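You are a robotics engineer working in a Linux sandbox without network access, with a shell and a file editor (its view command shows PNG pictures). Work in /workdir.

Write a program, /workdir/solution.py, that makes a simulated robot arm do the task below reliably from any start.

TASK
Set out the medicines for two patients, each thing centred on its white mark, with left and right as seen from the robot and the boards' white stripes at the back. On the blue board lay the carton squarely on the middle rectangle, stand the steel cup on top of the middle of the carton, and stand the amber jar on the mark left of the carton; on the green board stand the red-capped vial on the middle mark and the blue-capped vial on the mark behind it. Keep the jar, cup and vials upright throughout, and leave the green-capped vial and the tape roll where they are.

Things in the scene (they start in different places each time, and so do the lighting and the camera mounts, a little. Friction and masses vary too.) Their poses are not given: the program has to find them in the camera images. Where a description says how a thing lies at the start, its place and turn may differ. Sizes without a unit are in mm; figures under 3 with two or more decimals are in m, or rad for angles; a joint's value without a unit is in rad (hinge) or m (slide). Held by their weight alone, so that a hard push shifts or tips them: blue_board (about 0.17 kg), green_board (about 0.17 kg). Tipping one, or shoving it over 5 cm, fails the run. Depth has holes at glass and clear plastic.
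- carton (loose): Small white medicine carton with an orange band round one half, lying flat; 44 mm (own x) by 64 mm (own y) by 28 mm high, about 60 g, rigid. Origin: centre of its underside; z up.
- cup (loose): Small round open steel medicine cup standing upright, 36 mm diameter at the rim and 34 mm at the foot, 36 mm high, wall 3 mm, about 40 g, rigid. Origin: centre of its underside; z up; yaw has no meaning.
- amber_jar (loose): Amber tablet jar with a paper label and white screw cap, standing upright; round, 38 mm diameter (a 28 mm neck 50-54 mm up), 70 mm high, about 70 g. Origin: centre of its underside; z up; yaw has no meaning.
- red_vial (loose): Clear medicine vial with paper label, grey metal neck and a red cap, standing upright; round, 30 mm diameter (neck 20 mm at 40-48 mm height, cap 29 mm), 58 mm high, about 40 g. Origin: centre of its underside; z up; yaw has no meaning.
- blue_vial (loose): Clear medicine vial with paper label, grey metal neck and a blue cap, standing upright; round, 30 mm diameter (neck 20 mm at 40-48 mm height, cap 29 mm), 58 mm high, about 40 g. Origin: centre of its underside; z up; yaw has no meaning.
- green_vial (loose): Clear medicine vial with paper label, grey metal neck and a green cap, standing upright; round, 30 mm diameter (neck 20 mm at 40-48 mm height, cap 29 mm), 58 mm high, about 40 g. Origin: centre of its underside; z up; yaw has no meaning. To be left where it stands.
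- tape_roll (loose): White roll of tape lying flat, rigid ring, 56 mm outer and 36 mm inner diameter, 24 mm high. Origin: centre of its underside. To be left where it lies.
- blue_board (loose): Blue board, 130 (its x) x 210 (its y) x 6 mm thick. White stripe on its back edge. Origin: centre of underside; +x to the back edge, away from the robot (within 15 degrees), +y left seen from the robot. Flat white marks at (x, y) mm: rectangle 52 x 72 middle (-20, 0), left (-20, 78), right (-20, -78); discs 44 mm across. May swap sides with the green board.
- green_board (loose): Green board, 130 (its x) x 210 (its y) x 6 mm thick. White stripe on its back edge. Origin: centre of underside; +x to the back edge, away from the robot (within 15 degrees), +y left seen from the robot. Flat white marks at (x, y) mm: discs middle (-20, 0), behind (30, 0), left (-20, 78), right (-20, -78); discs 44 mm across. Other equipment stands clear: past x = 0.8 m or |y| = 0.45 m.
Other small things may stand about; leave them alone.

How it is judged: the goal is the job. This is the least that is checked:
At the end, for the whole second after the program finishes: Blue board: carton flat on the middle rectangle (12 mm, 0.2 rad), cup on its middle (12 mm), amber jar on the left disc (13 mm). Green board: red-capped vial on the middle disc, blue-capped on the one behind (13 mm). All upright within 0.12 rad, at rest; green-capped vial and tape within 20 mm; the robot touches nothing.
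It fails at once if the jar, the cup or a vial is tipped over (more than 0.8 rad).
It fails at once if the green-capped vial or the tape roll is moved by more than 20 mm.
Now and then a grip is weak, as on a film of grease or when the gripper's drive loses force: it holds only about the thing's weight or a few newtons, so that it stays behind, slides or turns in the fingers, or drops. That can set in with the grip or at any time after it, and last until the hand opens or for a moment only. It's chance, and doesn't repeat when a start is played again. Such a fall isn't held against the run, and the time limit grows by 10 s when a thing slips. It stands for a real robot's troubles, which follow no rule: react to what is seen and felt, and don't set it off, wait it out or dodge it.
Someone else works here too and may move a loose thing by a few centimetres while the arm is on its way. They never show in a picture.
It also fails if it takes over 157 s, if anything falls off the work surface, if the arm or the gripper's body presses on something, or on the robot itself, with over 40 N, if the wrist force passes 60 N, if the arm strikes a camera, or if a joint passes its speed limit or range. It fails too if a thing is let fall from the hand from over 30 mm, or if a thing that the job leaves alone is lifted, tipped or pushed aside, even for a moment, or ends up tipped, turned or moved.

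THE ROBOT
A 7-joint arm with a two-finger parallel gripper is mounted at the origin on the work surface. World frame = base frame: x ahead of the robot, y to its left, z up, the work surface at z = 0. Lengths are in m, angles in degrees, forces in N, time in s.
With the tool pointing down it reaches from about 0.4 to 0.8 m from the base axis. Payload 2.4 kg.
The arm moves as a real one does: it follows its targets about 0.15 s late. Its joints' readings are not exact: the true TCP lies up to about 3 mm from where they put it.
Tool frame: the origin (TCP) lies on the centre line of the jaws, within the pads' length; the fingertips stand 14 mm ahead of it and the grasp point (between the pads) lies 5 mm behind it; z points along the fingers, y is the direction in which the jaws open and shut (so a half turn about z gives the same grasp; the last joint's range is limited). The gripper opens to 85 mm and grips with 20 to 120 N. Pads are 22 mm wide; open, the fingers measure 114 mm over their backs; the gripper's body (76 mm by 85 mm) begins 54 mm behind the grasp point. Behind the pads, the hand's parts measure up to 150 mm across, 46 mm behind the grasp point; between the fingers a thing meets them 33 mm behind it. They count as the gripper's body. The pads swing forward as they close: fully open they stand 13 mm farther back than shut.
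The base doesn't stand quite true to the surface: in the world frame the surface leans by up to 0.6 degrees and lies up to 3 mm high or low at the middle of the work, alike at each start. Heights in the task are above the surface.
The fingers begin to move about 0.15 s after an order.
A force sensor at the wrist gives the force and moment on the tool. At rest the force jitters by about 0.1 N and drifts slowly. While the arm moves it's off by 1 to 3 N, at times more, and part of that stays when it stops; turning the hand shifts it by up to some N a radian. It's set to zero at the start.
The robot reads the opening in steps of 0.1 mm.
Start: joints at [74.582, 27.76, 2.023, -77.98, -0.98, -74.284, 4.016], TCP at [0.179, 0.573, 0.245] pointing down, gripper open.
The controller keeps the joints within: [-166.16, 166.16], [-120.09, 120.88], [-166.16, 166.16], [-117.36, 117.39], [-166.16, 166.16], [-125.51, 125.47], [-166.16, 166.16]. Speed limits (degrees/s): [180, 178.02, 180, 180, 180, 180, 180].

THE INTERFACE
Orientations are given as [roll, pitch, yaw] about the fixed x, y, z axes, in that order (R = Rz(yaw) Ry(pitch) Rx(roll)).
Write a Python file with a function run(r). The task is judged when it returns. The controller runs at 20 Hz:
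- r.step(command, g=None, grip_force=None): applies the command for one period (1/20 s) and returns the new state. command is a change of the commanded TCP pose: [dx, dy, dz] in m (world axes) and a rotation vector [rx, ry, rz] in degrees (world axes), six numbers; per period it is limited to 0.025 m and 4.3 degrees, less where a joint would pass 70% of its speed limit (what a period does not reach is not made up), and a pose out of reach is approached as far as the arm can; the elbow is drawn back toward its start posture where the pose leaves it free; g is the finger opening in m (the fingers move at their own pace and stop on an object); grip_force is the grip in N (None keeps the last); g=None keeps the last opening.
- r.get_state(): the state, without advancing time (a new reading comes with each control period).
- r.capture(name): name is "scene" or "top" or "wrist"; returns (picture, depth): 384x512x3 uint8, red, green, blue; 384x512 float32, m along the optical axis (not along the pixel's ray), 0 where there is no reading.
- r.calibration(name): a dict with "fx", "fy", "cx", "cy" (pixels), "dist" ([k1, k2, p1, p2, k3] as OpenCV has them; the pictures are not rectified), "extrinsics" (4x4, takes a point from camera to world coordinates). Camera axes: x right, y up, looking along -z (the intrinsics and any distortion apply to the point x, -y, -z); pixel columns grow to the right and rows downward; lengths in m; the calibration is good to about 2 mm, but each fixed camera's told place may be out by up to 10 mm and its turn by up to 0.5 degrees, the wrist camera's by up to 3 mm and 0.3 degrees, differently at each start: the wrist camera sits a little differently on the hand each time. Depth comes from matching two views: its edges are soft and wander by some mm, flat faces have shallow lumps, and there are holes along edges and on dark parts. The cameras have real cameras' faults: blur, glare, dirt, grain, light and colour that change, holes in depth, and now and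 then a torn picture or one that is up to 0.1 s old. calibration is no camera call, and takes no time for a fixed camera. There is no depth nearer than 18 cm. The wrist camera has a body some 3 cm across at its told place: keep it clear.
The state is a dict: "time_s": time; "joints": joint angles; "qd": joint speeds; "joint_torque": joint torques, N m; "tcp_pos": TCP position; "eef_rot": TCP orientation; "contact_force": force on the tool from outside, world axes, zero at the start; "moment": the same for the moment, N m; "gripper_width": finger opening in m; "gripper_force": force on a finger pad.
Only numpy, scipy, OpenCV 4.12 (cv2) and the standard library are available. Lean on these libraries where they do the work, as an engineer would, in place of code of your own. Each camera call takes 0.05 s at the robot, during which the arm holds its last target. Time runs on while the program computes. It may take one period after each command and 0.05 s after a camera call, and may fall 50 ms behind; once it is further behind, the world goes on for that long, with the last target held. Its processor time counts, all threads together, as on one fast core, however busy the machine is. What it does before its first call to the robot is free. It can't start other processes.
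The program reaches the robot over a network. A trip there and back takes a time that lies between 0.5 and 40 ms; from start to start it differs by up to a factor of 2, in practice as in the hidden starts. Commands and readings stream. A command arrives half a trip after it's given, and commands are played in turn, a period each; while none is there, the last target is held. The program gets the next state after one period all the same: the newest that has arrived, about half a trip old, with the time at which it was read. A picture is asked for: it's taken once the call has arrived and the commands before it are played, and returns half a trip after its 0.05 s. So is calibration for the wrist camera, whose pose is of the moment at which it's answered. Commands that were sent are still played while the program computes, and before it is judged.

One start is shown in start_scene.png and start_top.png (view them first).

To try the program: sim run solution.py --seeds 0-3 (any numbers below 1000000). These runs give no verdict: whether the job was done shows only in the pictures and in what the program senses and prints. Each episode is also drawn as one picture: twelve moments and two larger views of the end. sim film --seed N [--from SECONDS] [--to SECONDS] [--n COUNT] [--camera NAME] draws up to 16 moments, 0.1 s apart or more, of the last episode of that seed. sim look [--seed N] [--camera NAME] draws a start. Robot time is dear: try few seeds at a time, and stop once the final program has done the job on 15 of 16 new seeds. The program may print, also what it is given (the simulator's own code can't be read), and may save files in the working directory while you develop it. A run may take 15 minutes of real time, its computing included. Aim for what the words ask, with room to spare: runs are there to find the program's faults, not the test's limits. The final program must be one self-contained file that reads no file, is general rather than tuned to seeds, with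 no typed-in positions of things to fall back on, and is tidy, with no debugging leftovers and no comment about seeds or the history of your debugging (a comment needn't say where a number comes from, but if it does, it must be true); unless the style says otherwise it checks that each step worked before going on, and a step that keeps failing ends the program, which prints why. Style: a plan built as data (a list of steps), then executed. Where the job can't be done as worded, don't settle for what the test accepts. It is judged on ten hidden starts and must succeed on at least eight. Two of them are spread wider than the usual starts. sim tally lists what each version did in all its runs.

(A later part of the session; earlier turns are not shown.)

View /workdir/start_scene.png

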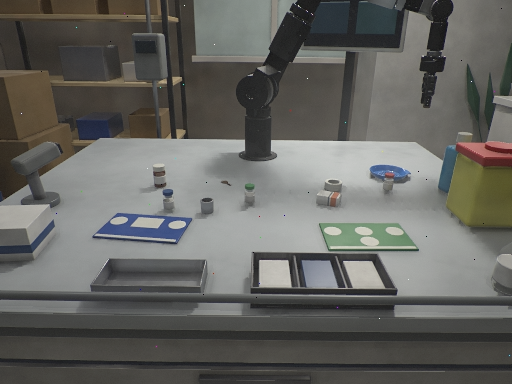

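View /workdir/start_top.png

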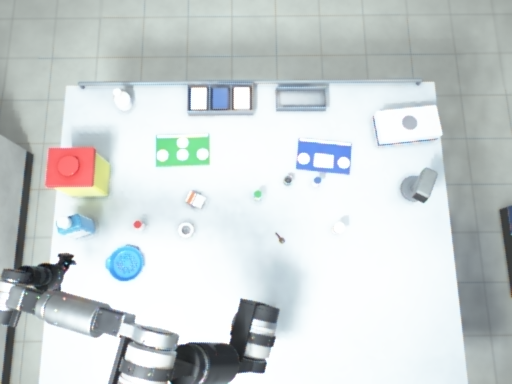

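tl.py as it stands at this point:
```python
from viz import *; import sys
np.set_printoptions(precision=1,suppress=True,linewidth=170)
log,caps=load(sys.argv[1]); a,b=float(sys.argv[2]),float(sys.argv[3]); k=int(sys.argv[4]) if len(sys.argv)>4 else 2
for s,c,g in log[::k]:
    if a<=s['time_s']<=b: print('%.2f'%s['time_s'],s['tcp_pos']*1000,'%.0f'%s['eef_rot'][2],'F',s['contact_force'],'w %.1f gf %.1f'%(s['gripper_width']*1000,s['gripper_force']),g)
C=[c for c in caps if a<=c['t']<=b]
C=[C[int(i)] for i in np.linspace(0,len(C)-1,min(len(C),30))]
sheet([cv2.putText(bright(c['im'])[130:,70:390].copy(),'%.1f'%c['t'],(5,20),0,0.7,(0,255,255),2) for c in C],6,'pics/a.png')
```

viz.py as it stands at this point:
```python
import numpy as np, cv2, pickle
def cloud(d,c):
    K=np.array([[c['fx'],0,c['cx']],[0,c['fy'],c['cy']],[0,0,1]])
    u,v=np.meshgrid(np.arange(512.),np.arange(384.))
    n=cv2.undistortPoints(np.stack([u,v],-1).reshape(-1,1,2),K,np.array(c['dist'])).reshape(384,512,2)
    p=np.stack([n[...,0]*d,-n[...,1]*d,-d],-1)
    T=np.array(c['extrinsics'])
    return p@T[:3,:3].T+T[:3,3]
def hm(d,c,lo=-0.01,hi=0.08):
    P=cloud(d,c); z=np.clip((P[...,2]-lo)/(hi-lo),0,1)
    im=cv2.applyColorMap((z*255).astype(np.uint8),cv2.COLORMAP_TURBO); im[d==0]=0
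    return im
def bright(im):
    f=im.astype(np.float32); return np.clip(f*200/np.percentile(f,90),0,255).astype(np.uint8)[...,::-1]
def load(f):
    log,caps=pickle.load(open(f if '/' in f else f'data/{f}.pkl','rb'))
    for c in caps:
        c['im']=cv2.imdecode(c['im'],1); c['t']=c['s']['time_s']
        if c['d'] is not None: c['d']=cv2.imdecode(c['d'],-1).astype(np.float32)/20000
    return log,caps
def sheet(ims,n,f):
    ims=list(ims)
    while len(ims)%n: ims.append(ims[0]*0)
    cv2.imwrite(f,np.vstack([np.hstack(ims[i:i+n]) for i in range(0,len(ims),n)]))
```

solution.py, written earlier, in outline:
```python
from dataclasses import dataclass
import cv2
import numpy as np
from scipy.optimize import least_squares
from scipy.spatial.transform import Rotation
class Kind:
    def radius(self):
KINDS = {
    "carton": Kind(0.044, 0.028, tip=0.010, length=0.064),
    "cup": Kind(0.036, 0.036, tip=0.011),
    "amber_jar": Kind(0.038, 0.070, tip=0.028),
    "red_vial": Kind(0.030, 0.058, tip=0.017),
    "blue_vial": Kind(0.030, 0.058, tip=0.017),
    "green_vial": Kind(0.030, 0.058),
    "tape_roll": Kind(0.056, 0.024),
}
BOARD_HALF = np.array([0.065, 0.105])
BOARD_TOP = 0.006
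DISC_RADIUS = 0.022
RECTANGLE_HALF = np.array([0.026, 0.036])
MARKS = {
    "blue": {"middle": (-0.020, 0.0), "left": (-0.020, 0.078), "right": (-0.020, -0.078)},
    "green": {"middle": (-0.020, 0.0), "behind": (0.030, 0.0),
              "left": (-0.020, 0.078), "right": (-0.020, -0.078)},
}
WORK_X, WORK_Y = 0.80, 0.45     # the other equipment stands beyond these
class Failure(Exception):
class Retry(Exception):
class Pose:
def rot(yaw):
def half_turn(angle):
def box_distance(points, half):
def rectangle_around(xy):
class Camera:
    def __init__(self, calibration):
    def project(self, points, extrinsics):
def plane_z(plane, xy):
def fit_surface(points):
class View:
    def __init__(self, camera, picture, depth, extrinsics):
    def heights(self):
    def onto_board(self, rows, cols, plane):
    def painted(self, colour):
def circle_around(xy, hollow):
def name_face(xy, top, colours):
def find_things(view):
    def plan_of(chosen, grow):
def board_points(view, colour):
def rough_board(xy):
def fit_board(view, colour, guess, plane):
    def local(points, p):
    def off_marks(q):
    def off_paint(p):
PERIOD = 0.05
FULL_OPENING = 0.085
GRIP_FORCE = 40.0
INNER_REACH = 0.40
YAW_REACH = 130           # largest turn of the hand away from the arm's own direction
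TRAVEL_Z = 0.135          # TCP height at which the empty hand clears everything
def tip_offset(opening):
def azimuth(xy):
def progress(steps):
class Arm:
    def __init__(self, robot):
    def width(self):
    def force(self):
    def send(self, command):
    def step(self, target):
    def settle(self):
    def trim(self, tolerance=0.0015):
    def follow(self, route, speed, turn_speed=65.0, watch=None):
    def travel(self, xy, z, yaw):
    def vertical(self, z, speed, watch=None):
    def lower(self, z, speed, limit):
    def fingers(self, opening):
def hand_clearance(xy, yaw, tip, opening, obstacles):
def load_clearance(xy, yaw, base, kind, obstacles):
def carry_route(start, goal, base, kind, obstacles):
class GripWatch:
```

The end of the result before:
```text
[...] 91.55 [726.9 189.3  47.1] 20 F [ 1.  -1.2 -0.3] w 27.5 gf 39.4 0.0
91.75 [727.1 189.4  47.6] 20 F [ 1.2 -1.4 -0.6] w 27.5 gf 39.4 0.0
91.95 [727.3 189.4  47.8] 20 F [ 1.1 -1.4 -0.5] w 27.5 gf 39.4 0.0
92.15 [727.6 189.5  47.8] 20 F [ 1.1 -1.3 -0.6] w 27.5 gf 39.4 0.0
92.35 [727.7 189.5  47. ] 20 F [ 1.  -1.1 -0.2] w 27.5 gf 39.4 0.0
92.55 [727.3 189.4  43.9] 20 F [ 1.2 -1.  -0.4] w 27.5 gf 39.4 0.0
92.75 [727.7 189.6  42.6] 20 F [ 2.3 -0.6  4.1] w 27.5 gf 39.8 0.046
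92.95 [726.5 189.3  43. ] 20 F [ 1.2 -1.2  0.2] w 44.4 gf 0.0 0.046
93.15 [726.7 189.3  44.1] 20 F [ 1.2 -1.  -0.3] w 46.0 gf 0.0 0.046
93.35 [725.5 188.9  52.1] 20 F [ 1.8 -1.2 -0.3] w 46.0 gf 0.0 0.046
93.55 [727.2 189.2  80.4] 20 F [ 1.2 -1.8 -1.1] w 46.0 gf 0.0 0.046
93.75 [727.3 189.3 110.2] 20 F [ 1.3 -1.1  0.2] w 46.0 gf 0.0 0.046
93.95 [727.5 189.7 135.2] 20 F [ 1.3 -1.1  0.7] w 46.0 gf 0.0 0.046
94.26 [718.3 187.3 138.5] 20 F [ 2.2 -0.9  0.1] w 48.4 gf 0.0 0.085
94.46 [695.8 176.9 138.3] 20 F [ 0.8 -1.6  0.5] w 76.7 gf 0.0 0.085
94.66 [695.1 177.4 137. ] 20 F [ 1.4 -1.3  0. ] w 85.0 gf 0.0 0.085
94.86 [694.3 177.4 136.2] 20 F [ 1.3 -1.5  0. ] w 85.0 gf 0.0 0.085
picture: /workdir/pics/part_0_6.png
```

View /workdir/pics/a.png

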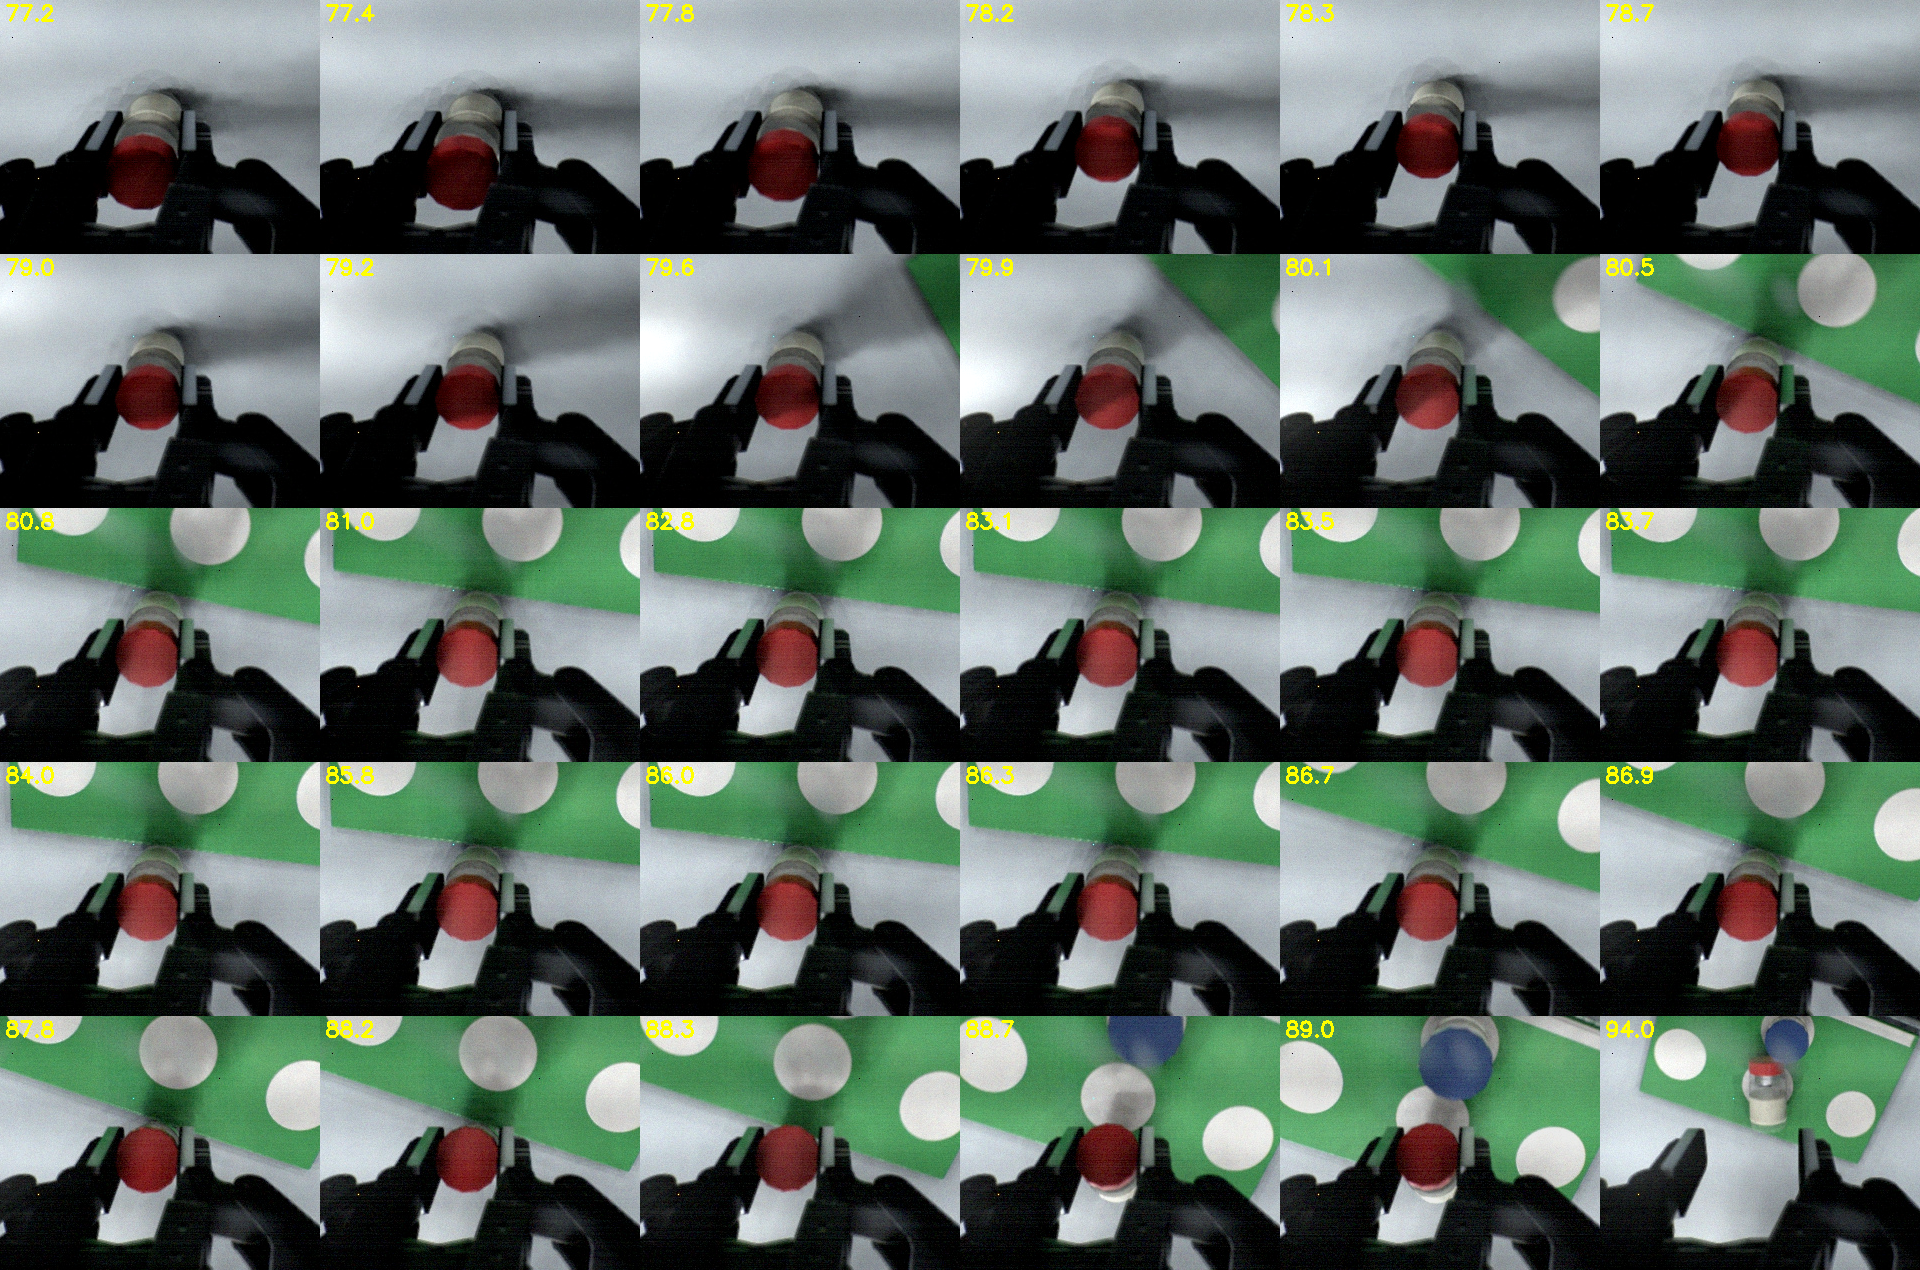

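```bash
cd /workdir; python3 tl.py r1517801 39.5 47 2
```

View /workdir/pics/a.png

```text
39.52 [457.3  65.2 115.5] -60 F [-0.5 -1.3 -0.2] w 66.0 gf 0.0 0.066
39.62 [457.3  65.2 115.5] -60 F [-0.4 -1.3 -0.1] w 66.0 gf 0.0 0.066
39.73 [457.3  65.2 115.5] -60 F [-0.5 -1.3 -0.2] w 66.0 gf 0.0 0.066
39.83 [457.4  65.2 115.5] -60 F [-0.5 -1.3 -0.2] w 66.0 gf 0.0 0.066
39.92 [457.3  65.2 115.5] -60 F [-0.5 -1.3 -0.1] w 66.0 gf 0.0 0.066
40.02 [457.4  65.2 115.5] -60 F [-0.5 -1.3 -0.2] w 66.0 gf 0.0 0.066
40.12 [457.1  65.2 115.2] -60 F [-0.6 -1.5 -0.1] w 66.0 gf 0.0 0.066
40.23 [458.1  65.4 113.3] -60 F [-0.5 -1.   0. ] w 66.0 gf 0.0 0.066
40.33 [458.8  65.6 107.7] -60 F [-0.2 -1.  -0.1] w 66.0 gf 0.0 0.066
40.42 [457.9  65.4  98.9] -60 F [-0.6 -1.1 -0.3] w 66.0 gf 0.0 0.066
40.52 [457.4  65.3  89.7] -60 F [-0.9 -1.5  0.1] w 66.0 gf 0.0 0.066
40.62 [457.4  65.2  80.7] -60 F [-1.  -1.2 -0.1] w 66.0 gf 0.0 0.066
40.73 [457.4  65.2  71.8] -60 F [-0.3 -1.4 -0.1] w 66.0 gf 0.0 0.066
40.83 [457.4  65.2  62.9] -60 F [-0.3 -1.2  0.2] w 66.0 gf 0.0 0.066
40.92 [457.4  65.2  54. ] -60 F [-0.1 -1.  -0.4] w 66.0 gf 0.0 0.066
41.02 [457.4  65.2  45. ] -60 F [-0.5 -1.1  0.1] w 66.0 gf 0.0 0.066
41.12 [457.3  65.2  36.4] -60 F [-0.7 -1.2 -0.1] w 66.0 gf 0.0 0.066
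41.23 [457.   65.2  29.7] -60 F [-0.  -1.5 -0.3] w 66.0 gf 0.0 0.066
41.33 [457.   65.1  26.6] -60 F [-0.4 -1.3 -0.5] w 66.0 gf 0.0 0.066
41.42 [457.2  65.2  26.1] -60 F [-0.2 -1.4 -0.5] w 66.0 gf 0.0 0.066
41.52 [457.3  65.2  26.1] -60 F [-0.3 -1.1 -0.4] w 66.0 gf 0.0 0.0
41.62 [457.1  65.2  26. ] -60 F [-0.2 -1.2 -0.4] w 63.6 gf 0.0 0.0
41.73 [456.9  65.1  25.8] -60 F [-0.4 -1.4 -0.5] w 49.1 gf 0.0 0.0
41.83 [456.6  65.1  25.6] -60 F [-2.4 -2.3  5.8] w 34.0 gf 5.5 0.0
41.92 [457.1  65.1  25.8] -60 F [-0.  -1.4  2.3] w 33.4 gf 39.8 0.0
42.12 [457.   65.2  25.6] -60 F [-0.4 -1.4  0. ] w 34.3 gf 2.3 0.0
42.31 [457.3  65.2  25.8] -60 F [-0.4 -1.4 -0.4] w 34.3 gf 1.4 0.0
42.49 [456.9  65.1  27.9] -60 F [-0.7 -1.4 -0.5] w 34.3 gf 1.4 0.0
42.67 [457.2  65.2  34.5] -60 F [-0.9 -1.4  0.3] w 34.3 gf 1.3 0.0
42.85 [457.3  65.3  41.9] -60 F [-0.6 -1.5 -0.6] w 34.3 gf 1.2 0.0
43.02 [457.3  65.4  49.6] -60 F [-0.7 -1.5 -0.5] w 34.3 gf 1.4 0.0
43.21 [457.3  65.5  57.6] -60 F [-0.3 -1.3  0.5] w 11.7 gf 0.0 0.0
43.31 [457.4  65.4  61.2] -60 F [-0.7 -1.2  0.2] w 0.1 gf 0.0 0.0
43.41 [457.6  65.4  63.7] -60 F [-0.6 -1.8 -0.2] w 0.0 gf 0.0 0.0
43.51 [457.5  65.3  64.2] -60 F [-0.4 -1.5 -0.3] w 0.0 gf 0.0 0.0
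43.61 [457.3  65.1  64.3] -60 F [-0.4 -1.4 -0.3] w 0.0 gf 0.0 0.0
43.71 [457.2  65.   64.5] -60 F [-0.7 -1.6 -0.6] w 0.0 gf 0.0 0.0
43.81 [456.9  64.9  66.6] -60 F [-0.9 -1.4 -0.7] w 0.0 gf 0.0 0.0
43.91 [456.9  65.1  72.2] -60 F [-0.8 -1.1 -0.9] w 0.0 gf 0.0 0.0
44.01 [457.3  65.4  80.3] -60 F [-0.5 -1.4 -0.2] w 0.0 gf 0.0 0.0
44.11 [457.7  65.5  88. ] -60 F [-0.3 -1.3 -0.3] w 0.0 gf 0.0 0.0
44.21 [457.9  65.5  92.7] -60 F [-0.6 -1.3 -0.2] w 0.0 gf 0.0 0.052
44.31 [457.6  65.4  94. ] -60 F [-0.3 -1.3 -0.3] w 0.0 gf 0.0 0.052
44.41 [457.3  65.3  94.1] -60 F [-0.4 -1.3 -0.3] w 9.6 gf 0.0 0.052
44.51 [457.3  65.2  94.2] -60 F [-0.4 -1.3 -0.2] w 24.6 gf 0.0 0.052
44.61 [457.3  65.1  94.3] -60 F [-0.5 -1.3 -0.2] w 39.5 gf 0.0 0.052
44.71 [457.4  65.1  94.4] -60 F [-0.4 -1.4 -0.3] w 51.8 gf 0.0 0.052
44.81 [457.4  65.   94.4] -60 F [-0.2 -1.2 -0.4] w 51.9 gf 0.0 0.052
44.91 [457.1  65.   94.9] -60 F [-0.5 -1.3 -0.6] w 51.9 gf 0.0 0.052
45.01 [456.5  65.   99.5] -60 F [-0.7 -1.4 -0.8] w 51.9 gf 0.0 0.052
45.11 [456.8  65.3 110.8] -60 F [-0.2 -1.5 -1.3] w 51.9 gf 0.0 0.052
45.21 [457.8  65.5 124.5] -60 F [ 0.  -1.7 -0. ] w 51.9 gf 0.0 0.052
45.31 [458.3  65.6 134.4] -60 F [-0.2 -1.5  0.8] w 51.9 gf 0.0 0.085
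45.41 [458.7  65.6 136.2] -60 F [-0.9 -1.2  1.3] w 51.9 gf 0.0 0.085
45.51 [459.4  65.3 126.3] -60 F [-0.4 -0.6  0. ] w 61.4 gf 0.0 0.085
45.61 [456.5  64.8 116.8] -60 F [-1.1 -1.2 -1. ] w 75.3 gf 0.0 0.085
45.71 [456.8  64.8 115. ] -60 F [-0.4 -1.3 -0.1] w 85.0 gf 0.0 0.085
46.02 [457.5  65.2 114.9] -60 F [-0.4 -1.2 -0.3] w 85.0 gf 0.0 0.066
46.12 [457.5  65.2 114.9] -60 F [-0.8 -1.4 -0.3] w 85.0 gf 0.0 0.066
46.22 [458.9  65.9 115.1] -60 F [-0.2 -1.2 -0.2] w 76.2 gf 0.0 0.066
46.32 [460.   66.3 115.2] -60 F [-0.4 -1.2 -0.3] w 66.2 gf 0.0 0.066
46.42 [460.1  66.4 115.1] -60 F [-0.3 -1.3 -0.2] w 66.0 gf 0.0 0.066
46.52 [460.1  66.4 115. ] -60 F [-0.5 -1.5 -0.3] w 66.0 gf 0.0 0.066
46.62 [460.2  66.5 114.2] -60 F [-0.8 -1.4  0.1] w 66.0 gf 0.0 0.066
46.72 [461.7  66.8 110.8] -60 F [-0.6 -1.2  0.3] w 66.0 gf 0.0 0.066
46.82 [461.2  66.6 103.1] -60 F [-0.5 -1.1  0.3] w 66.0 gf 0.0 0.066
46.92 [460.4  66.5  94. ] -60 F [-0.4 -1.  -0.3] w 66.0 gf 0.0 0.066
```

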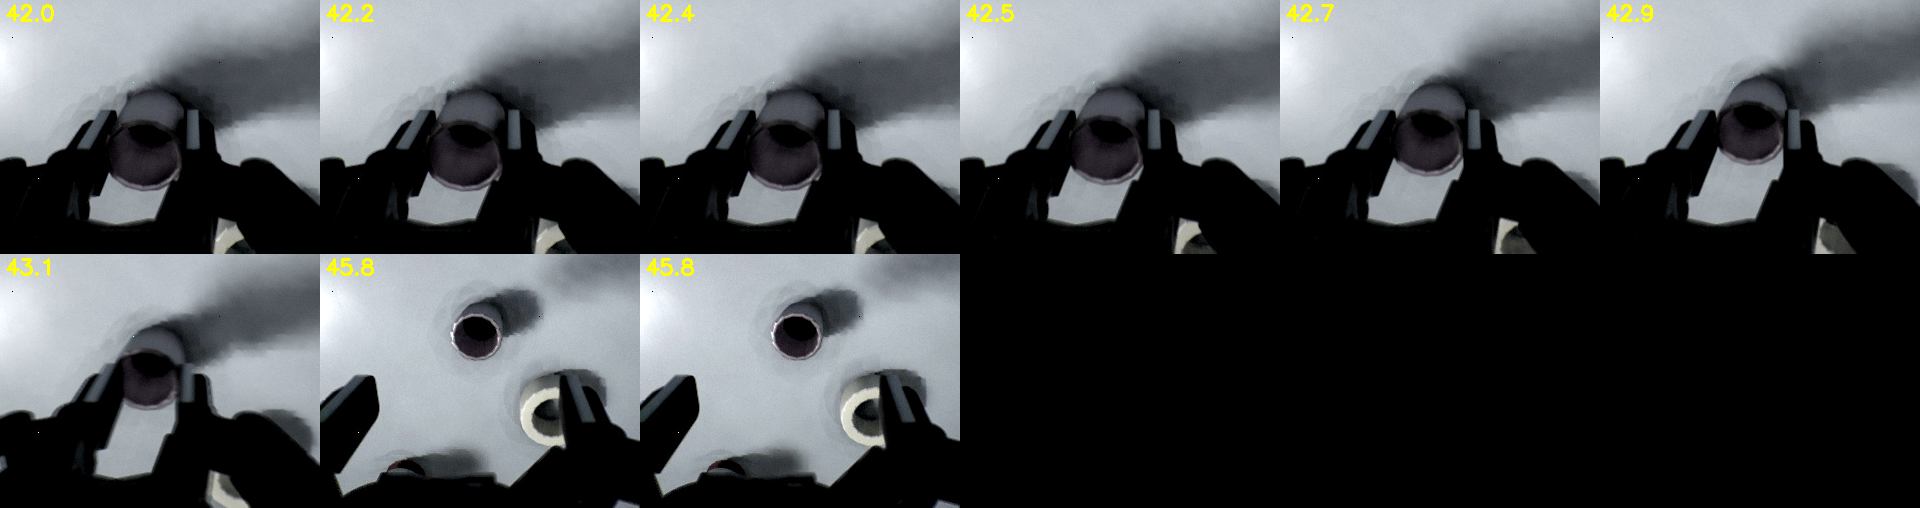

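```bash
cd /workdir; cat > t2.py <<'E'
from viz import *; import sys,glob
from solution import *
def segs(log,caps):
    out=[];cur=None
    for c in caps:
        g=log[c['i']-1][2]
        if g==0.0:
            if cur is None: cur=[];out.append(cur)
            cur.append(c)
        else: cur=None
    return out
def guess(seg):
    w=seg[0]['s']['gripper_width']
    return 'carton' if w>0.040 else 'red_vial' if w<0.031 else 'amber_jar' if seg[0]['s']['tcp_pos'][2]>0.033 else 'cup'
def texture(p):
    return cv2.Sobel(np.log(cv2.GaussianBlur(p,(0,0),1.5).astype(np.float32)+10),cv2.CV_32F,0,1)
if __name__=='__main__':
  ims=[]
  for f in sys.argv[1:]:
    log,caps=load(f); cam=Camera(caps[0]['c'])
    for seg in segs(log,caps):
        n=guess(seg); kind=KINDS[n]; s=seg[0]['s']; yaw=s['eef_rot'][2]
        z0=s['tcp_pos'][2]-kind.tip-tip_offset(kind.width)
        hx=(kind.length or kind.width)/2; hy=0.25*kind.width
        o=s['tcp_pos'][:2]+np.array([[1,1],[1,-1],[-1,-1],[-1,1]])*[hx,hy]@rot(yaw).T
        cor=np.vstack([np.c_[o,np.full(4,z0+u)] for u in (0.004,kind.height)])
        hull=cv2.convexHull(cam.project(cor,seg[0]['c']['extrinsics']).astype(np.int32))
        m=cv2.fillConvexPoly(np.zeros((384,512),np.uint8),hull,1); m[345:]=0
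        x,y,w,h=cv2.boundingRect(m); M=m[y:y+h,x:x+w]
        T=texture(seg[0]['im'])[y:y+h,x:x+w]
        res=[]
        for c in seg[1:]:
            S=cv2.matchTemplate(texture(c['im'])[y-36:y+h+16,x-4:x+w+12],T,cv2.TM_CCORR_NORMED,mask=M).max(axis=1)
            k=S.argmax(); res.append((k-36,S[k],S[34:39].max()))
        res=np.array(res)
        print(f,n,'t %.1f'%seg[0]['t'],'shift',' '.join('%d'%a for a in res[:,0]),'| min best %.2f'%res[:,1].min(),'min home %.2f'%res[:,2].min())
        ims+= [cv2.polylines(bright(seg[0]['im']).copy(),[hull],True,(0,255,255))[150:,120:340],bright(seg[res[:,2].argmin()+1]['im'])[150:,120:340]]
  sheet(ims,8,'pics/a.png')
E
python3 t2.py r1517801 r1515584 r1517291 r1519202
```

View /workdir/pics/a.png

```text
r1517801 carton t 27.6 shift 0 0 0 0 0 0 0 0 0 0 0 0 0 0 0 0 0 0 0 0 0 0 0 0 0 | min best 0.76 min home 0.76
r1517801 cup t 42.0 shift 0 0 -5 -13 -19 -26 | min best 0.49 min home -0.08
r1517801 cup t 48.4 shift 0 0 0 0 0 0 0 0 0 0 0 0 0 0 0 0 0 0 0 0 0 0 0 0 0 0 0 0 0 0 0 0 0 0 0 0 0 0 0 0 0 0 0 | min best 0.71 min home 0.71
r1517801 amber_jar t 64.4 shift 0 0 0 0 0 0 0 0 0 0 0 0 0 0 0 0 0 0 0 0 0 0 0 0 0 0 | min best 0.85 min home 0.85
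r1517801 red_vial t 78.2 shift 0 0 0 0 0 0 0 0 0 0 0 0 0 0 0 0 0 0 0 0 0 0 0 0 0 0 0 0 0 0 0 0 0 0 | min best 0.77 min home 0.77
r1517801 red_vial t 95.8 shift 0 0 0 0 0 0 0 0 0 0 0 0 0 0 0 0 0 0 0 0 0 0 0 0 0 | min best 0.78 min home 0.78
r1515584 carton t 23.2 shift 0 0 0 0 0 0 0 0 0 0 0 0 0 0 0 0 0 0 0 0 0 | min best 0.88 min home 0.88
r1515584 cup t 34.4 shift 0 0 0 0 0 0 0 0 0 0 0 0 0 0 0 0 0 0 0 0 0 0 0 0 0 0 0 0 0 0 0 0 0 0 0 0 0 0 | min best 0.69 min home 0.69
r1515584 amber_jar t 47.7 shift 0 0 0 0 0 0 0 0 0 0 0 0 0 0 0 0 0 0 0 0 0 0 0 0 0 0 | min best 0.93 min home 0.93
r1515584 red_vial t 60.7 shift 0 0 0 0 0 0 0 0 0 0 0 0 0 0 0 0 0 0 0 0 0 0 0 0 0 0 0 0 0 0 0 0 0 0 0 0 0 0 0 0 0 0 0 0 0 0 0 0 | min best 0.61 min home 0.61
r1515584 red_vial t 77.6 shift 0 0 0 0 0 0 0 0 0 0 -1 0 0 0 0 0 0 0 0 0 -11 0 0 0 0 | min best 0.16 min home 0.16
r1517291 carton t 24.0 shift 0 0 0 0 0 0 0 0 0 0 0 0 0 0 0 0 0 0 0 0 0 0 0 0 0 0 0 0 0 0 0 0 0 0 0 0 0 0 0 | min best 0.79 min home 0.79
r1517291 cup t 40.5 shift 0 0 0 0 0 0 0 0 0 0 0 0 0 0 0 0 0 0 0 0 0 0 0 0 0 0 0 0 0 0 0 0 0 0 0 0 0 0 0 0 0 0 0 0 | min best 0.67 min home 0.67
r1517291 amber_jar t 58.0 shift 0 0 0 0 0 0 0 0 0 0 0 0 0 0 0 0 0 0 0 0 0 0 0 | min best 0.83 min home 0.83
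r1517291 red_vial t 74.3 shift 0 0 0 0 0 0 0 0 0 0 0 0 -1 -1 -1 -1 -1 -1 -1 | min best 0.83 min home 0.83
r1517291 red_vial t 87.6 shift 0 0 0 0 0 0 0 0 0 0 0 0 0 0 0 0 0 0 0 0 0 0 0 0 0 0 0 0 0 0 0 0 0 0 0 0 0 0 0 0 0 0 0 0 0 0 0 0 | min best 0.81 min home 0.81
r1519202 carton t 23.5 shift 0 0 0 0 0 0 0 0 0 0 0 0 0 0 0 0 0 0 0 | min best 0.79 min home 0.79
r1519202 cup t 34.4 shift 0 0 0 0 0 0 0 0 0 0 0 0 0 0 0 0 0 0 0 0 0 0 0 0 0 0 0 0 0 0 0 0 0 0 0 0 0 0 0 0 0 0 | min best 0.83 min home 0.83
r1519202 amber_jar t 51.0 shift 0 0 0 0 0 0 0 0 0 0 0 0 0 0 0 0 0 0 0 0 0 0 0 0 0 0 0 0 0 0 0 0 0 | min best 0.75 min home 0.75
r1519202 red_vial t 65.8 shift 0 0 0 0 0 0 0 0 0 0 0 0 0 0 0 0 0 0 0 0 0 | min best 0.62 min home 0.62
r1519202 red_vial t 77.2 shift 1 0 -8 -19 -28 -32 -32 -34 -34 -34 -34 -34 -34 -34 -34 -34 -34 -30 -31 -31 -32 -31 -31 -31 -31 -32 -31 -32 -31 -31 -31 -31 -31 -32 -32 -31 -31 -31 -32 -33 -33 -34 -35 -36 -36 -36 -36 -36 | min best 0.35 min home -0.02
```

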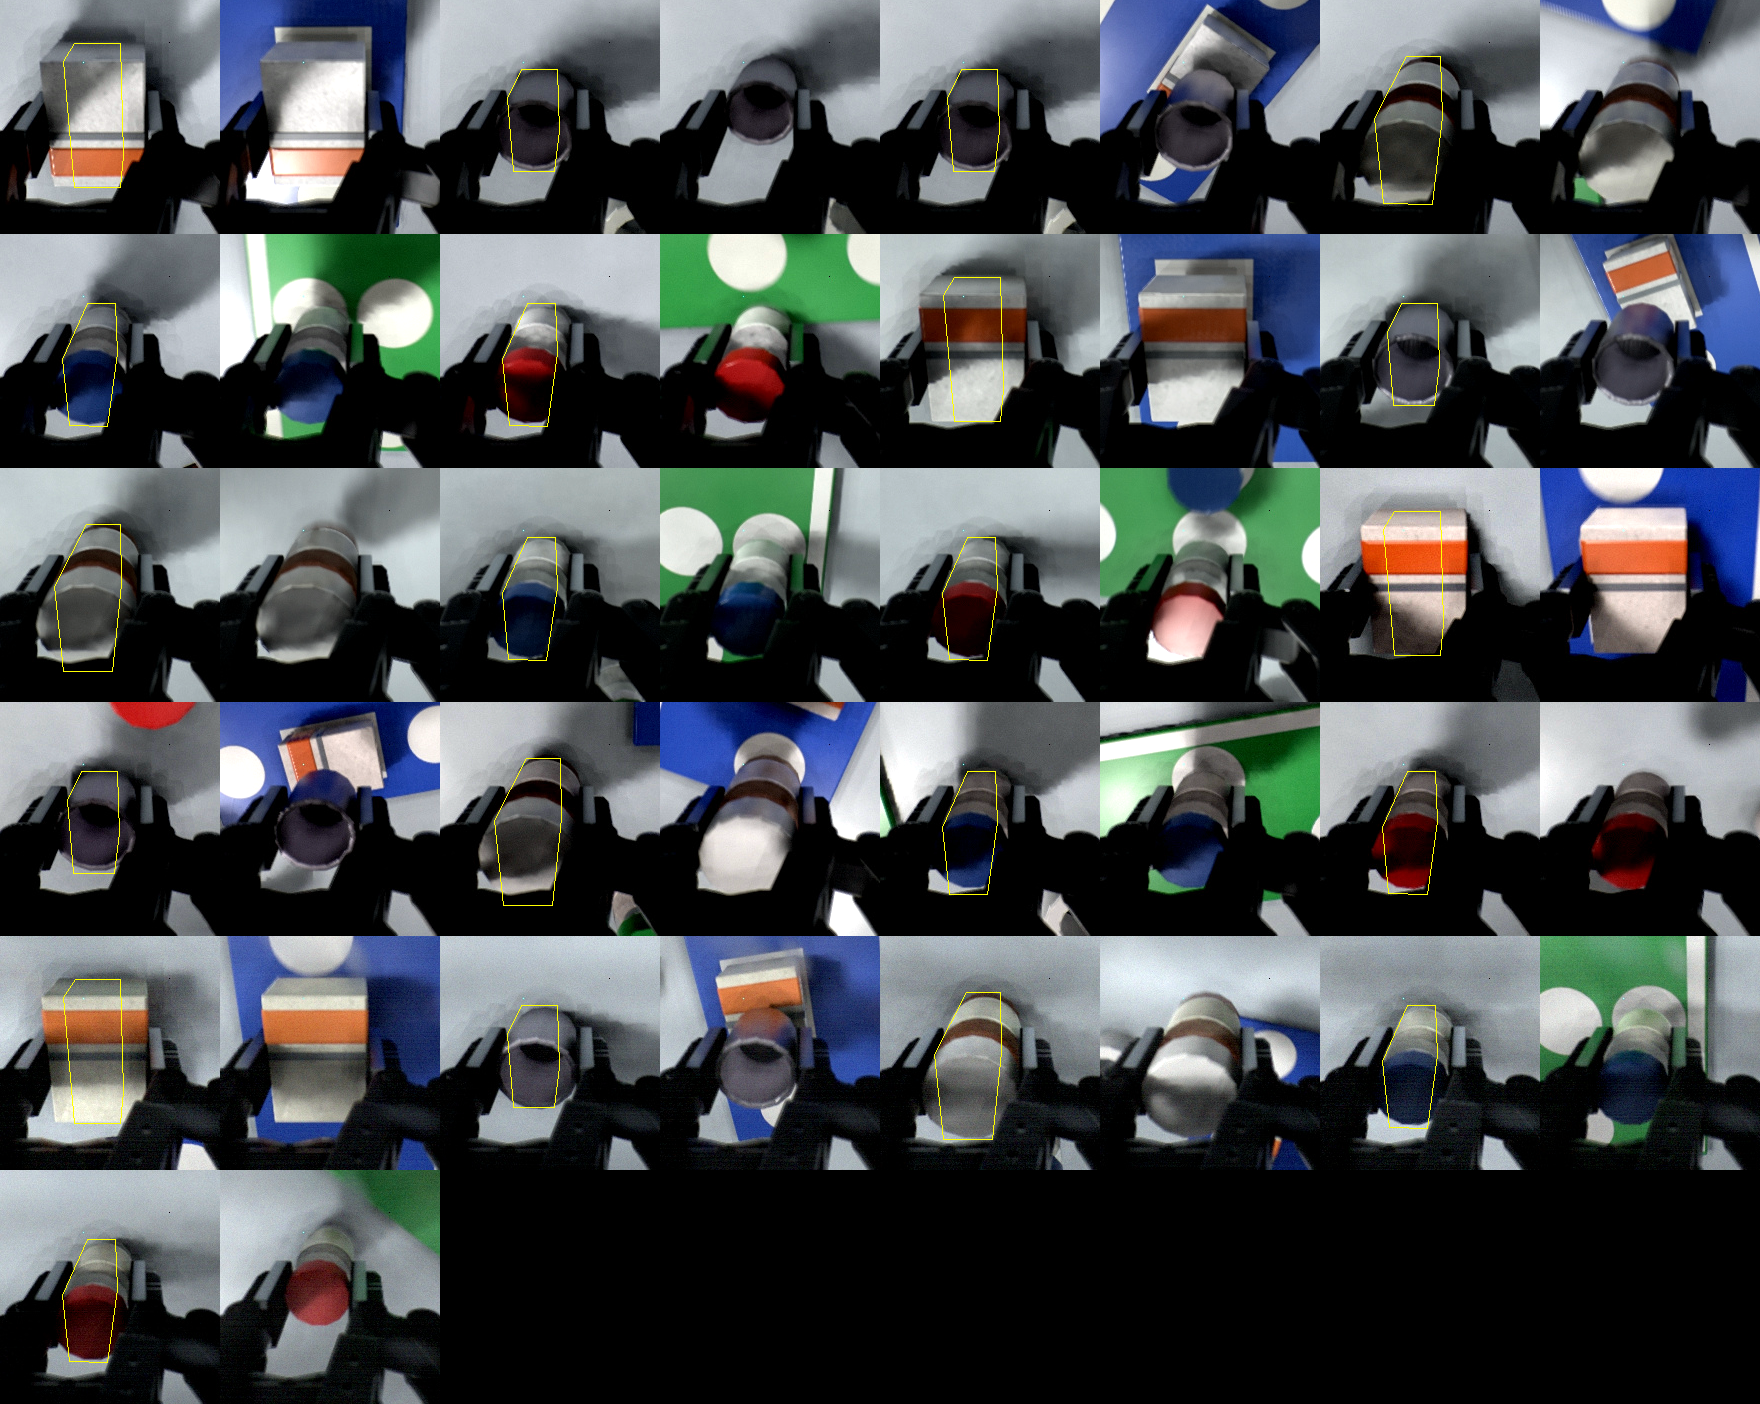

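```bash
cd /workdir; python3 tl.py r1515584 51.5 54.2 1 | cut -c1-90; cat > t3.py <<'E'
from viz import *; import sys
from solution import *
np.set_printoptions(precision=0,suppress=True,linewidth=170)
for f in sys.argv[1:]:
    log,caps=load(f); C=[c for c in caps if c['c'] is not None]
    class R:
        def get_state(s): return log[0][0]
        def capture(s,n): return s.c['im'],s.c['d']
        def calibration(s,n): return s.c['c']
    r=R(); r.c=C[0]; j=Job(r); last=0
    for c in C:
        if log[c['i']-1][2]==0: continue
        r.c=c; old={tuple(p) for p in j.clutter}; v,F=j.look()
        m=j.clutter; m=m[(m[:,0]<0.79)&(abs(m[:,1])<0.42)&(m[:,0]>0.33)]
        new=np.array([p for p in m if tuple(p) not in old])
        if len(new): print(f,'%.1f'%c['t'],len(m),len(new),(new[:6]*1000).round().tolist(),list(F))
    print('end',len(m))
E
python3 t3.py r1517801 r1515584 r1517291
sed -i 's/    return cv2.Sobel(np.log.*/    l=np.log(cv2.GaussianBlur(p,(0,0),1.5).astype(np.float32)+10); return cv2.Sobel(l-0.65*l.mean(axis=2,keepdims=True),cv2.CV_32F,0,1)/; s/m\[345:\]=0/m[int(cam.project(np.array([[*(s["tcp_pos"][:2]-rot(yaw)[:,0]*0.019),s["tcp_pos"][2]+0.014]]),seg[0]["c"]["extrinsics"])[0,1]):]=0/' t2.py;  python3 t2.py r1517801 r1515584 r1517291 r1519202 | sed 's/ 0 0 0/ ./g'
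```

```text
51.52 [625.8 196.9  56.6] 80 F [ 0.4  0.  -0.8] w 37.1 gf 40.1 0.0
51.57 [626.2 196.7  56.8] 80 F [ 0.4 -0.2 -0.7] w 37.1 gf 40.1 0.0
51.62 [626.4 196.6  56.9] 80 F [ 0.3 -0.2 -0.8] w 37.1 gf 40.1 0.0
51.67 [626.5 196.5  56.9] 80 F [ 0.4 -0.1 -0.7] w 37.1 gf 40.1 0.0
51.79 [626.6 196.4  56.9] 80 F [ 0.4 -0.1 -0.8] w 37.1 gf 40.1 0.0
51.84 [626.8 196.4  56.9] 80 F [ 0.5 -0.2 -0.7] w 37.1 gf 40.1 0.0
51.96 [627.6 196.5  57.2] 80 F [ 0.5  0.1 -0.6] w 37.1 gf 40.1 0.0
52.01 [627.9 196.5  57.1] 80 F [ 0.6  0.1 -0.6] w 37.1 gf 40.1 0.0
52.12 [628.1 196.5  54.9] 80 F [ 0.4 -0.  -0.7] w 37.1 gf 40.1 0.0
52.17 [628.4 196.6  53.8] 80 F [ 0.6  0.1 -0.8] w 37.1 gf 40.1 0.0
52.23 [628.6 196.7  52.8] 80 F [ 0.5  0.  -0.9] w 37.1 gf 40.1 0.0
52.27 [628.6 196.7  52. ] 80 F [ 0.5 -0.2 -0.5] w 37.1 gf 40.1 0.0
52.33 [628.4 196.6  51.5] 80 F [ 0.5 -0.2 -0.9] w 37.1 gf 40.1 0.0
52.38 [628.3 196.6  51.2] 80 F [ 0.3 -0.2 -0.7] w 37.1 gf 40.1 0.0
52.42 [628.2 196.5  51. ] 80 F [ 0.4 -0.2 -0.8] w 37.1 gf 40.1 0.0
52.54 [628.1 196.5  50.8] 80 F [ 0.3 -0.2 -0.8] w 37.1 gf 40.1 0.0
52.59 [628.  196.5  50.7] 80 F [ 0.3 -0.2 -0.7] w 37.1 gf 40.1 0.0
52.64 [628.  196.5  50.7] 80 F [ 0.4 -0.1 -0.8] w 37.1 gf 40.1 0.0
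52.69 [628.  196.4  50.6] 80 F [ 0.4 -0.2 -0.7] w 37.1 gf 40.1 0.0
52.74 [628.  196.5  50.5] 80 F [ 0.4 -0.2 -0.7] w 37.1 gf 40.1 0.0
52.79 [628.  196.5  50.4] 80 F [ 0.4 -0.3 -0.5] w 37.1 gf 40.1 0.0
52.84 [628.1 196.5  50.3] 80 F [ 0.4 -0.1 -0.4] w 37.1 gf 40.1 0.0
52.89 [628.2 196.5  50.1] 80 F [ 0.5 -0.2 -0.6] w 37.1 gf 40.1 0.0
52.94 [628.2 196.5  49.6] 80 F [ 0.4 -0.  -0.7] w 37.1 gf 40.1 0.0
52.99 [628.1 196.5  49. ] 80 F [ 0.5 -0.  -0.7] w 37.1 gf 40.1 0.0
53.04 [628.1 196.5  48.3] 80 F [ 0.1 -0.3 -0.6] w 37.1 gf 40.1 0.0
53.09 [628.  196.5  47.6] 80 F [ 0.3 -0.3 -0.6] w 37.1 gf 40.1 0.0
53.14 [628.  196.5  46.9] 80 F [ 0.4 -0.1 -0.7] w 37.1 gf 40.1 0.0
53.19 [628.  196.5  46.3] 80 F [ 0.3 -0.2 -0.6] w 37.1 gf 40.1 0.0
53.24 [628.  196.5  45.7] 80 F [ 0.1 -0.1 -0.7] w 37.1 gf 40.1 0.0
53.29 [628.  196.5  45.1] 80 F [ 0.4 -0.2 -0.6] w 37.1 gf 40.1 0.0
53.34 [628.  196.5  44.5] 80 F [ 0.3 -0.1 -0.6] w 37.1 gf 40.1 0.0
53.39 [628.  196.5  43.9] 80 F [ 0.6 -0.2 -0.6] w 37.1 gf 40.1 0.0
53.44 [628.  196.5  43.3] 80 F [ 0.6 -0.2 -0.3] w 37.1 gf 40.1 0.0
53.49 [628.  196.4  42.9] 80 F [-0.   0.1  6.3] w 37.1 gf 40.7 0.0
53.54 [628.1 196.4  42.9] 80 F [-1.1 -0.2 10. ] w 37.1 gf 41.0 0.0
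53.59 [628.2 196.4  42.9] 80 F [-0.9 -0.1  9.8] w 37.1 gf 41.0 0.054
53.64 [628.3 196.5  42.9] 80 F [-0.8 -0.3 10. ] w 37.1 gf 41.1 0.054
53.69 [628.3 196.5  42.9] 80 F [-1.2 -0.4 10.5] w 37.1 gf 41.1 0.054
53.74 [628.1 196.5  42.6] 80 F [-0.1 -0.  -0.8] w 40.7 gf 0.0 0.054
53.79 [628.  196.5  42.5] 80 F [ 0.4 -0.1 -0.1] w 47.8 gf 0.0 0.054
53.84 [628.  196.5  42.5] 80 F [ 0.4 -0.1  0.4] w 53.6 gf 0.0 0.054
53.89 [628.  196.5  42.4] 80 F [0.5 0.  0.5] w 54.0 gf 0.0 0.054
53.94 [628.  196.5  42.4] 80 F [ 0.4 -0.   0.2] w 54.0 gf 0.0 0.054
53.99 [628.  196.5  42.4] 80 F [ 0.3 -0.2  0.3] w 54.0 gf 0.0 0.054
54.04 [627.9 196.4  42.6] 80 F [ 0.5 -0.2 -0.2] w 54.0 gf 0.0 0.054
54.09 [627.3 196.2  43.7] 80 F [ 0.3 -0.2 -0.4] w 54.0 gf 0.0 0.054
54.14 [626.5 196.   46.1] 80 F [-0.1 -0.2 -0.7] w 54.0 gf 0.0 0.054
54.19 [626.1 195.8  50.4] 80 F [ 0.4 -0.2 -1.5] w 54.0 gf 0.0 0.054
r1517801 5.7 6 6 [[371.0, -333.0, 28.0], [387.0, -332.0, 28.0], [387.0, -329.0, 25.0], [396.0, -329.0, 23.0], [410.0, -330.0, 15.0], [404.0, -328.0, 24.0]] ['amber_jar', 'red_vial', 'green_vial', 'blue_vial', 'cup', 'tape_roll']
r1517801 72.5 1 1 [[476.0, -98.0, 34.0]] ['amber_jar', 'cup', 'carton', 'red_vial']
end 1
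r1515584 3.0 4 4 [[419.0, -25.0, 33.0], [436.0, -23.0, 33.0], [447.0, -32.0, 28.0], [443.0, -26.0, 33.0]] ['green_vial', 'blue_vial', 'cup']
r1515584 5.7 4 4 [[473.0, -325.0, 14.0], [483.0, -318.0, 18.0], [490.0, -320.0, 18.0], [498.0, -322.0, 13.0]] ['amber_jar', 'green_vial', 'red_vial', 'cup', 'carton']
end 0
r1517291 3.0 3 3 [[467.0, -22.0, 28.0], [484.0, -19.0, 28.0], [486.0, -19.0, 25.0]] ['blue_vial', 'carton', 'tape_roll']
end 0
r1517801 carton t 27.6 shift . . . . . . 0 0 -1 -1 -1 -1 -1 | min best 0.79 min home 0.79
r1517801 cup t 42.0 shift 0 0 -5 -12 -19 -25 | min best 0.48 min home -0.08
r1517801 cup t 48.4 shift . . . . . . . . . . . . . . 0 | min best 0.62 min home 0.62
r1517801 amber_jar t 64.4 shift . . . . . . . . 0 0 | min best 0.85 min home 0.85
r1517801 red_vial t 78.2 shift . . . . . . . . . . . 0 | min best 0.77 min home 0.77
r1517801 red_vial t 95.8 shift . . 0 0 1 1 1 1 1 1 . 0 0 -1 0 0 -1 0 0 | min best 0.40 min home 0.40
r1515584 carton t 23.2 shift . . . . . . . | min best 0.92 min home 0.92
r1515584 cup t 34.4 shift . . . . . . . . . . . . 0 0 | min best 0.64 min home 0.64
r1515584 amber_jar t 47.7 shift . . . . . . . . 0 0 | min best 0.90 min home 0.90
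r1515584 red_vial t 60.7 shift . . . . . . . . 0 1 1 1 1 1 2 2 2 2 2 2 2 2 2 2 2 2 2 2 2 2 2 2 | min best 0.36 min home 0.36
r1515584 red_vial t 77.6 shift . . . . . . -1 -1 -2 -2 -2 -2 -2 | min best 0.30 min home 0.30
r1517291 carton t 24.0 shift . . . . . . . . . . . . . | min best 0.91 min home 0.91
r1517291 cup t 40.5 shift . . . . . . . . . . . . . . 0 0 | min best 0.56 min home 0.56
r1517291 amber_jar t 58.0 shift . . . . . . . 0 0 | min best 0.72 min home 0.72
r1517291 red_vial t 74.3 shift . . . . . . 0 | min best 0.72 min home 0.72
r1517291 red_vial t 87.6 shift . . . . . . . . . . . . . . . . | min best 0.70 min home 0.70
r1519202 carton t 23.5 shift . . . . . . 0 | min best 0.92 min home 0.92
r1519202 cup t 34.4 shift . . . . . . . . . . . . . . | min best 0.71 min home 0.71
r1519202 amber_jar t 51.0 shift . . . . . . . . . . . | min best 0.77 min home 0.77
r1519202 red_vial t 65.8 shift . 1 . . -1 -1 0 0 1 . 1 0 0 | min best 0.40 min home 0.40
r1519202 red_vial t 77.2 shift 1 0 -5 -13 -19 -22 -22 -24 -24 -24 -25 -25 -25 -25 -25 -25 -24 -21 -21 -21 -21 -21 -21 -21 -21 -21 -21 -21 -21 -21 -21 -21 -21 -20 -20 -20 -21 -21 -21 -24 -23 -25 -26 -27 -27 -27 -27 -26 | min best 0.34 min home -0.04
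```

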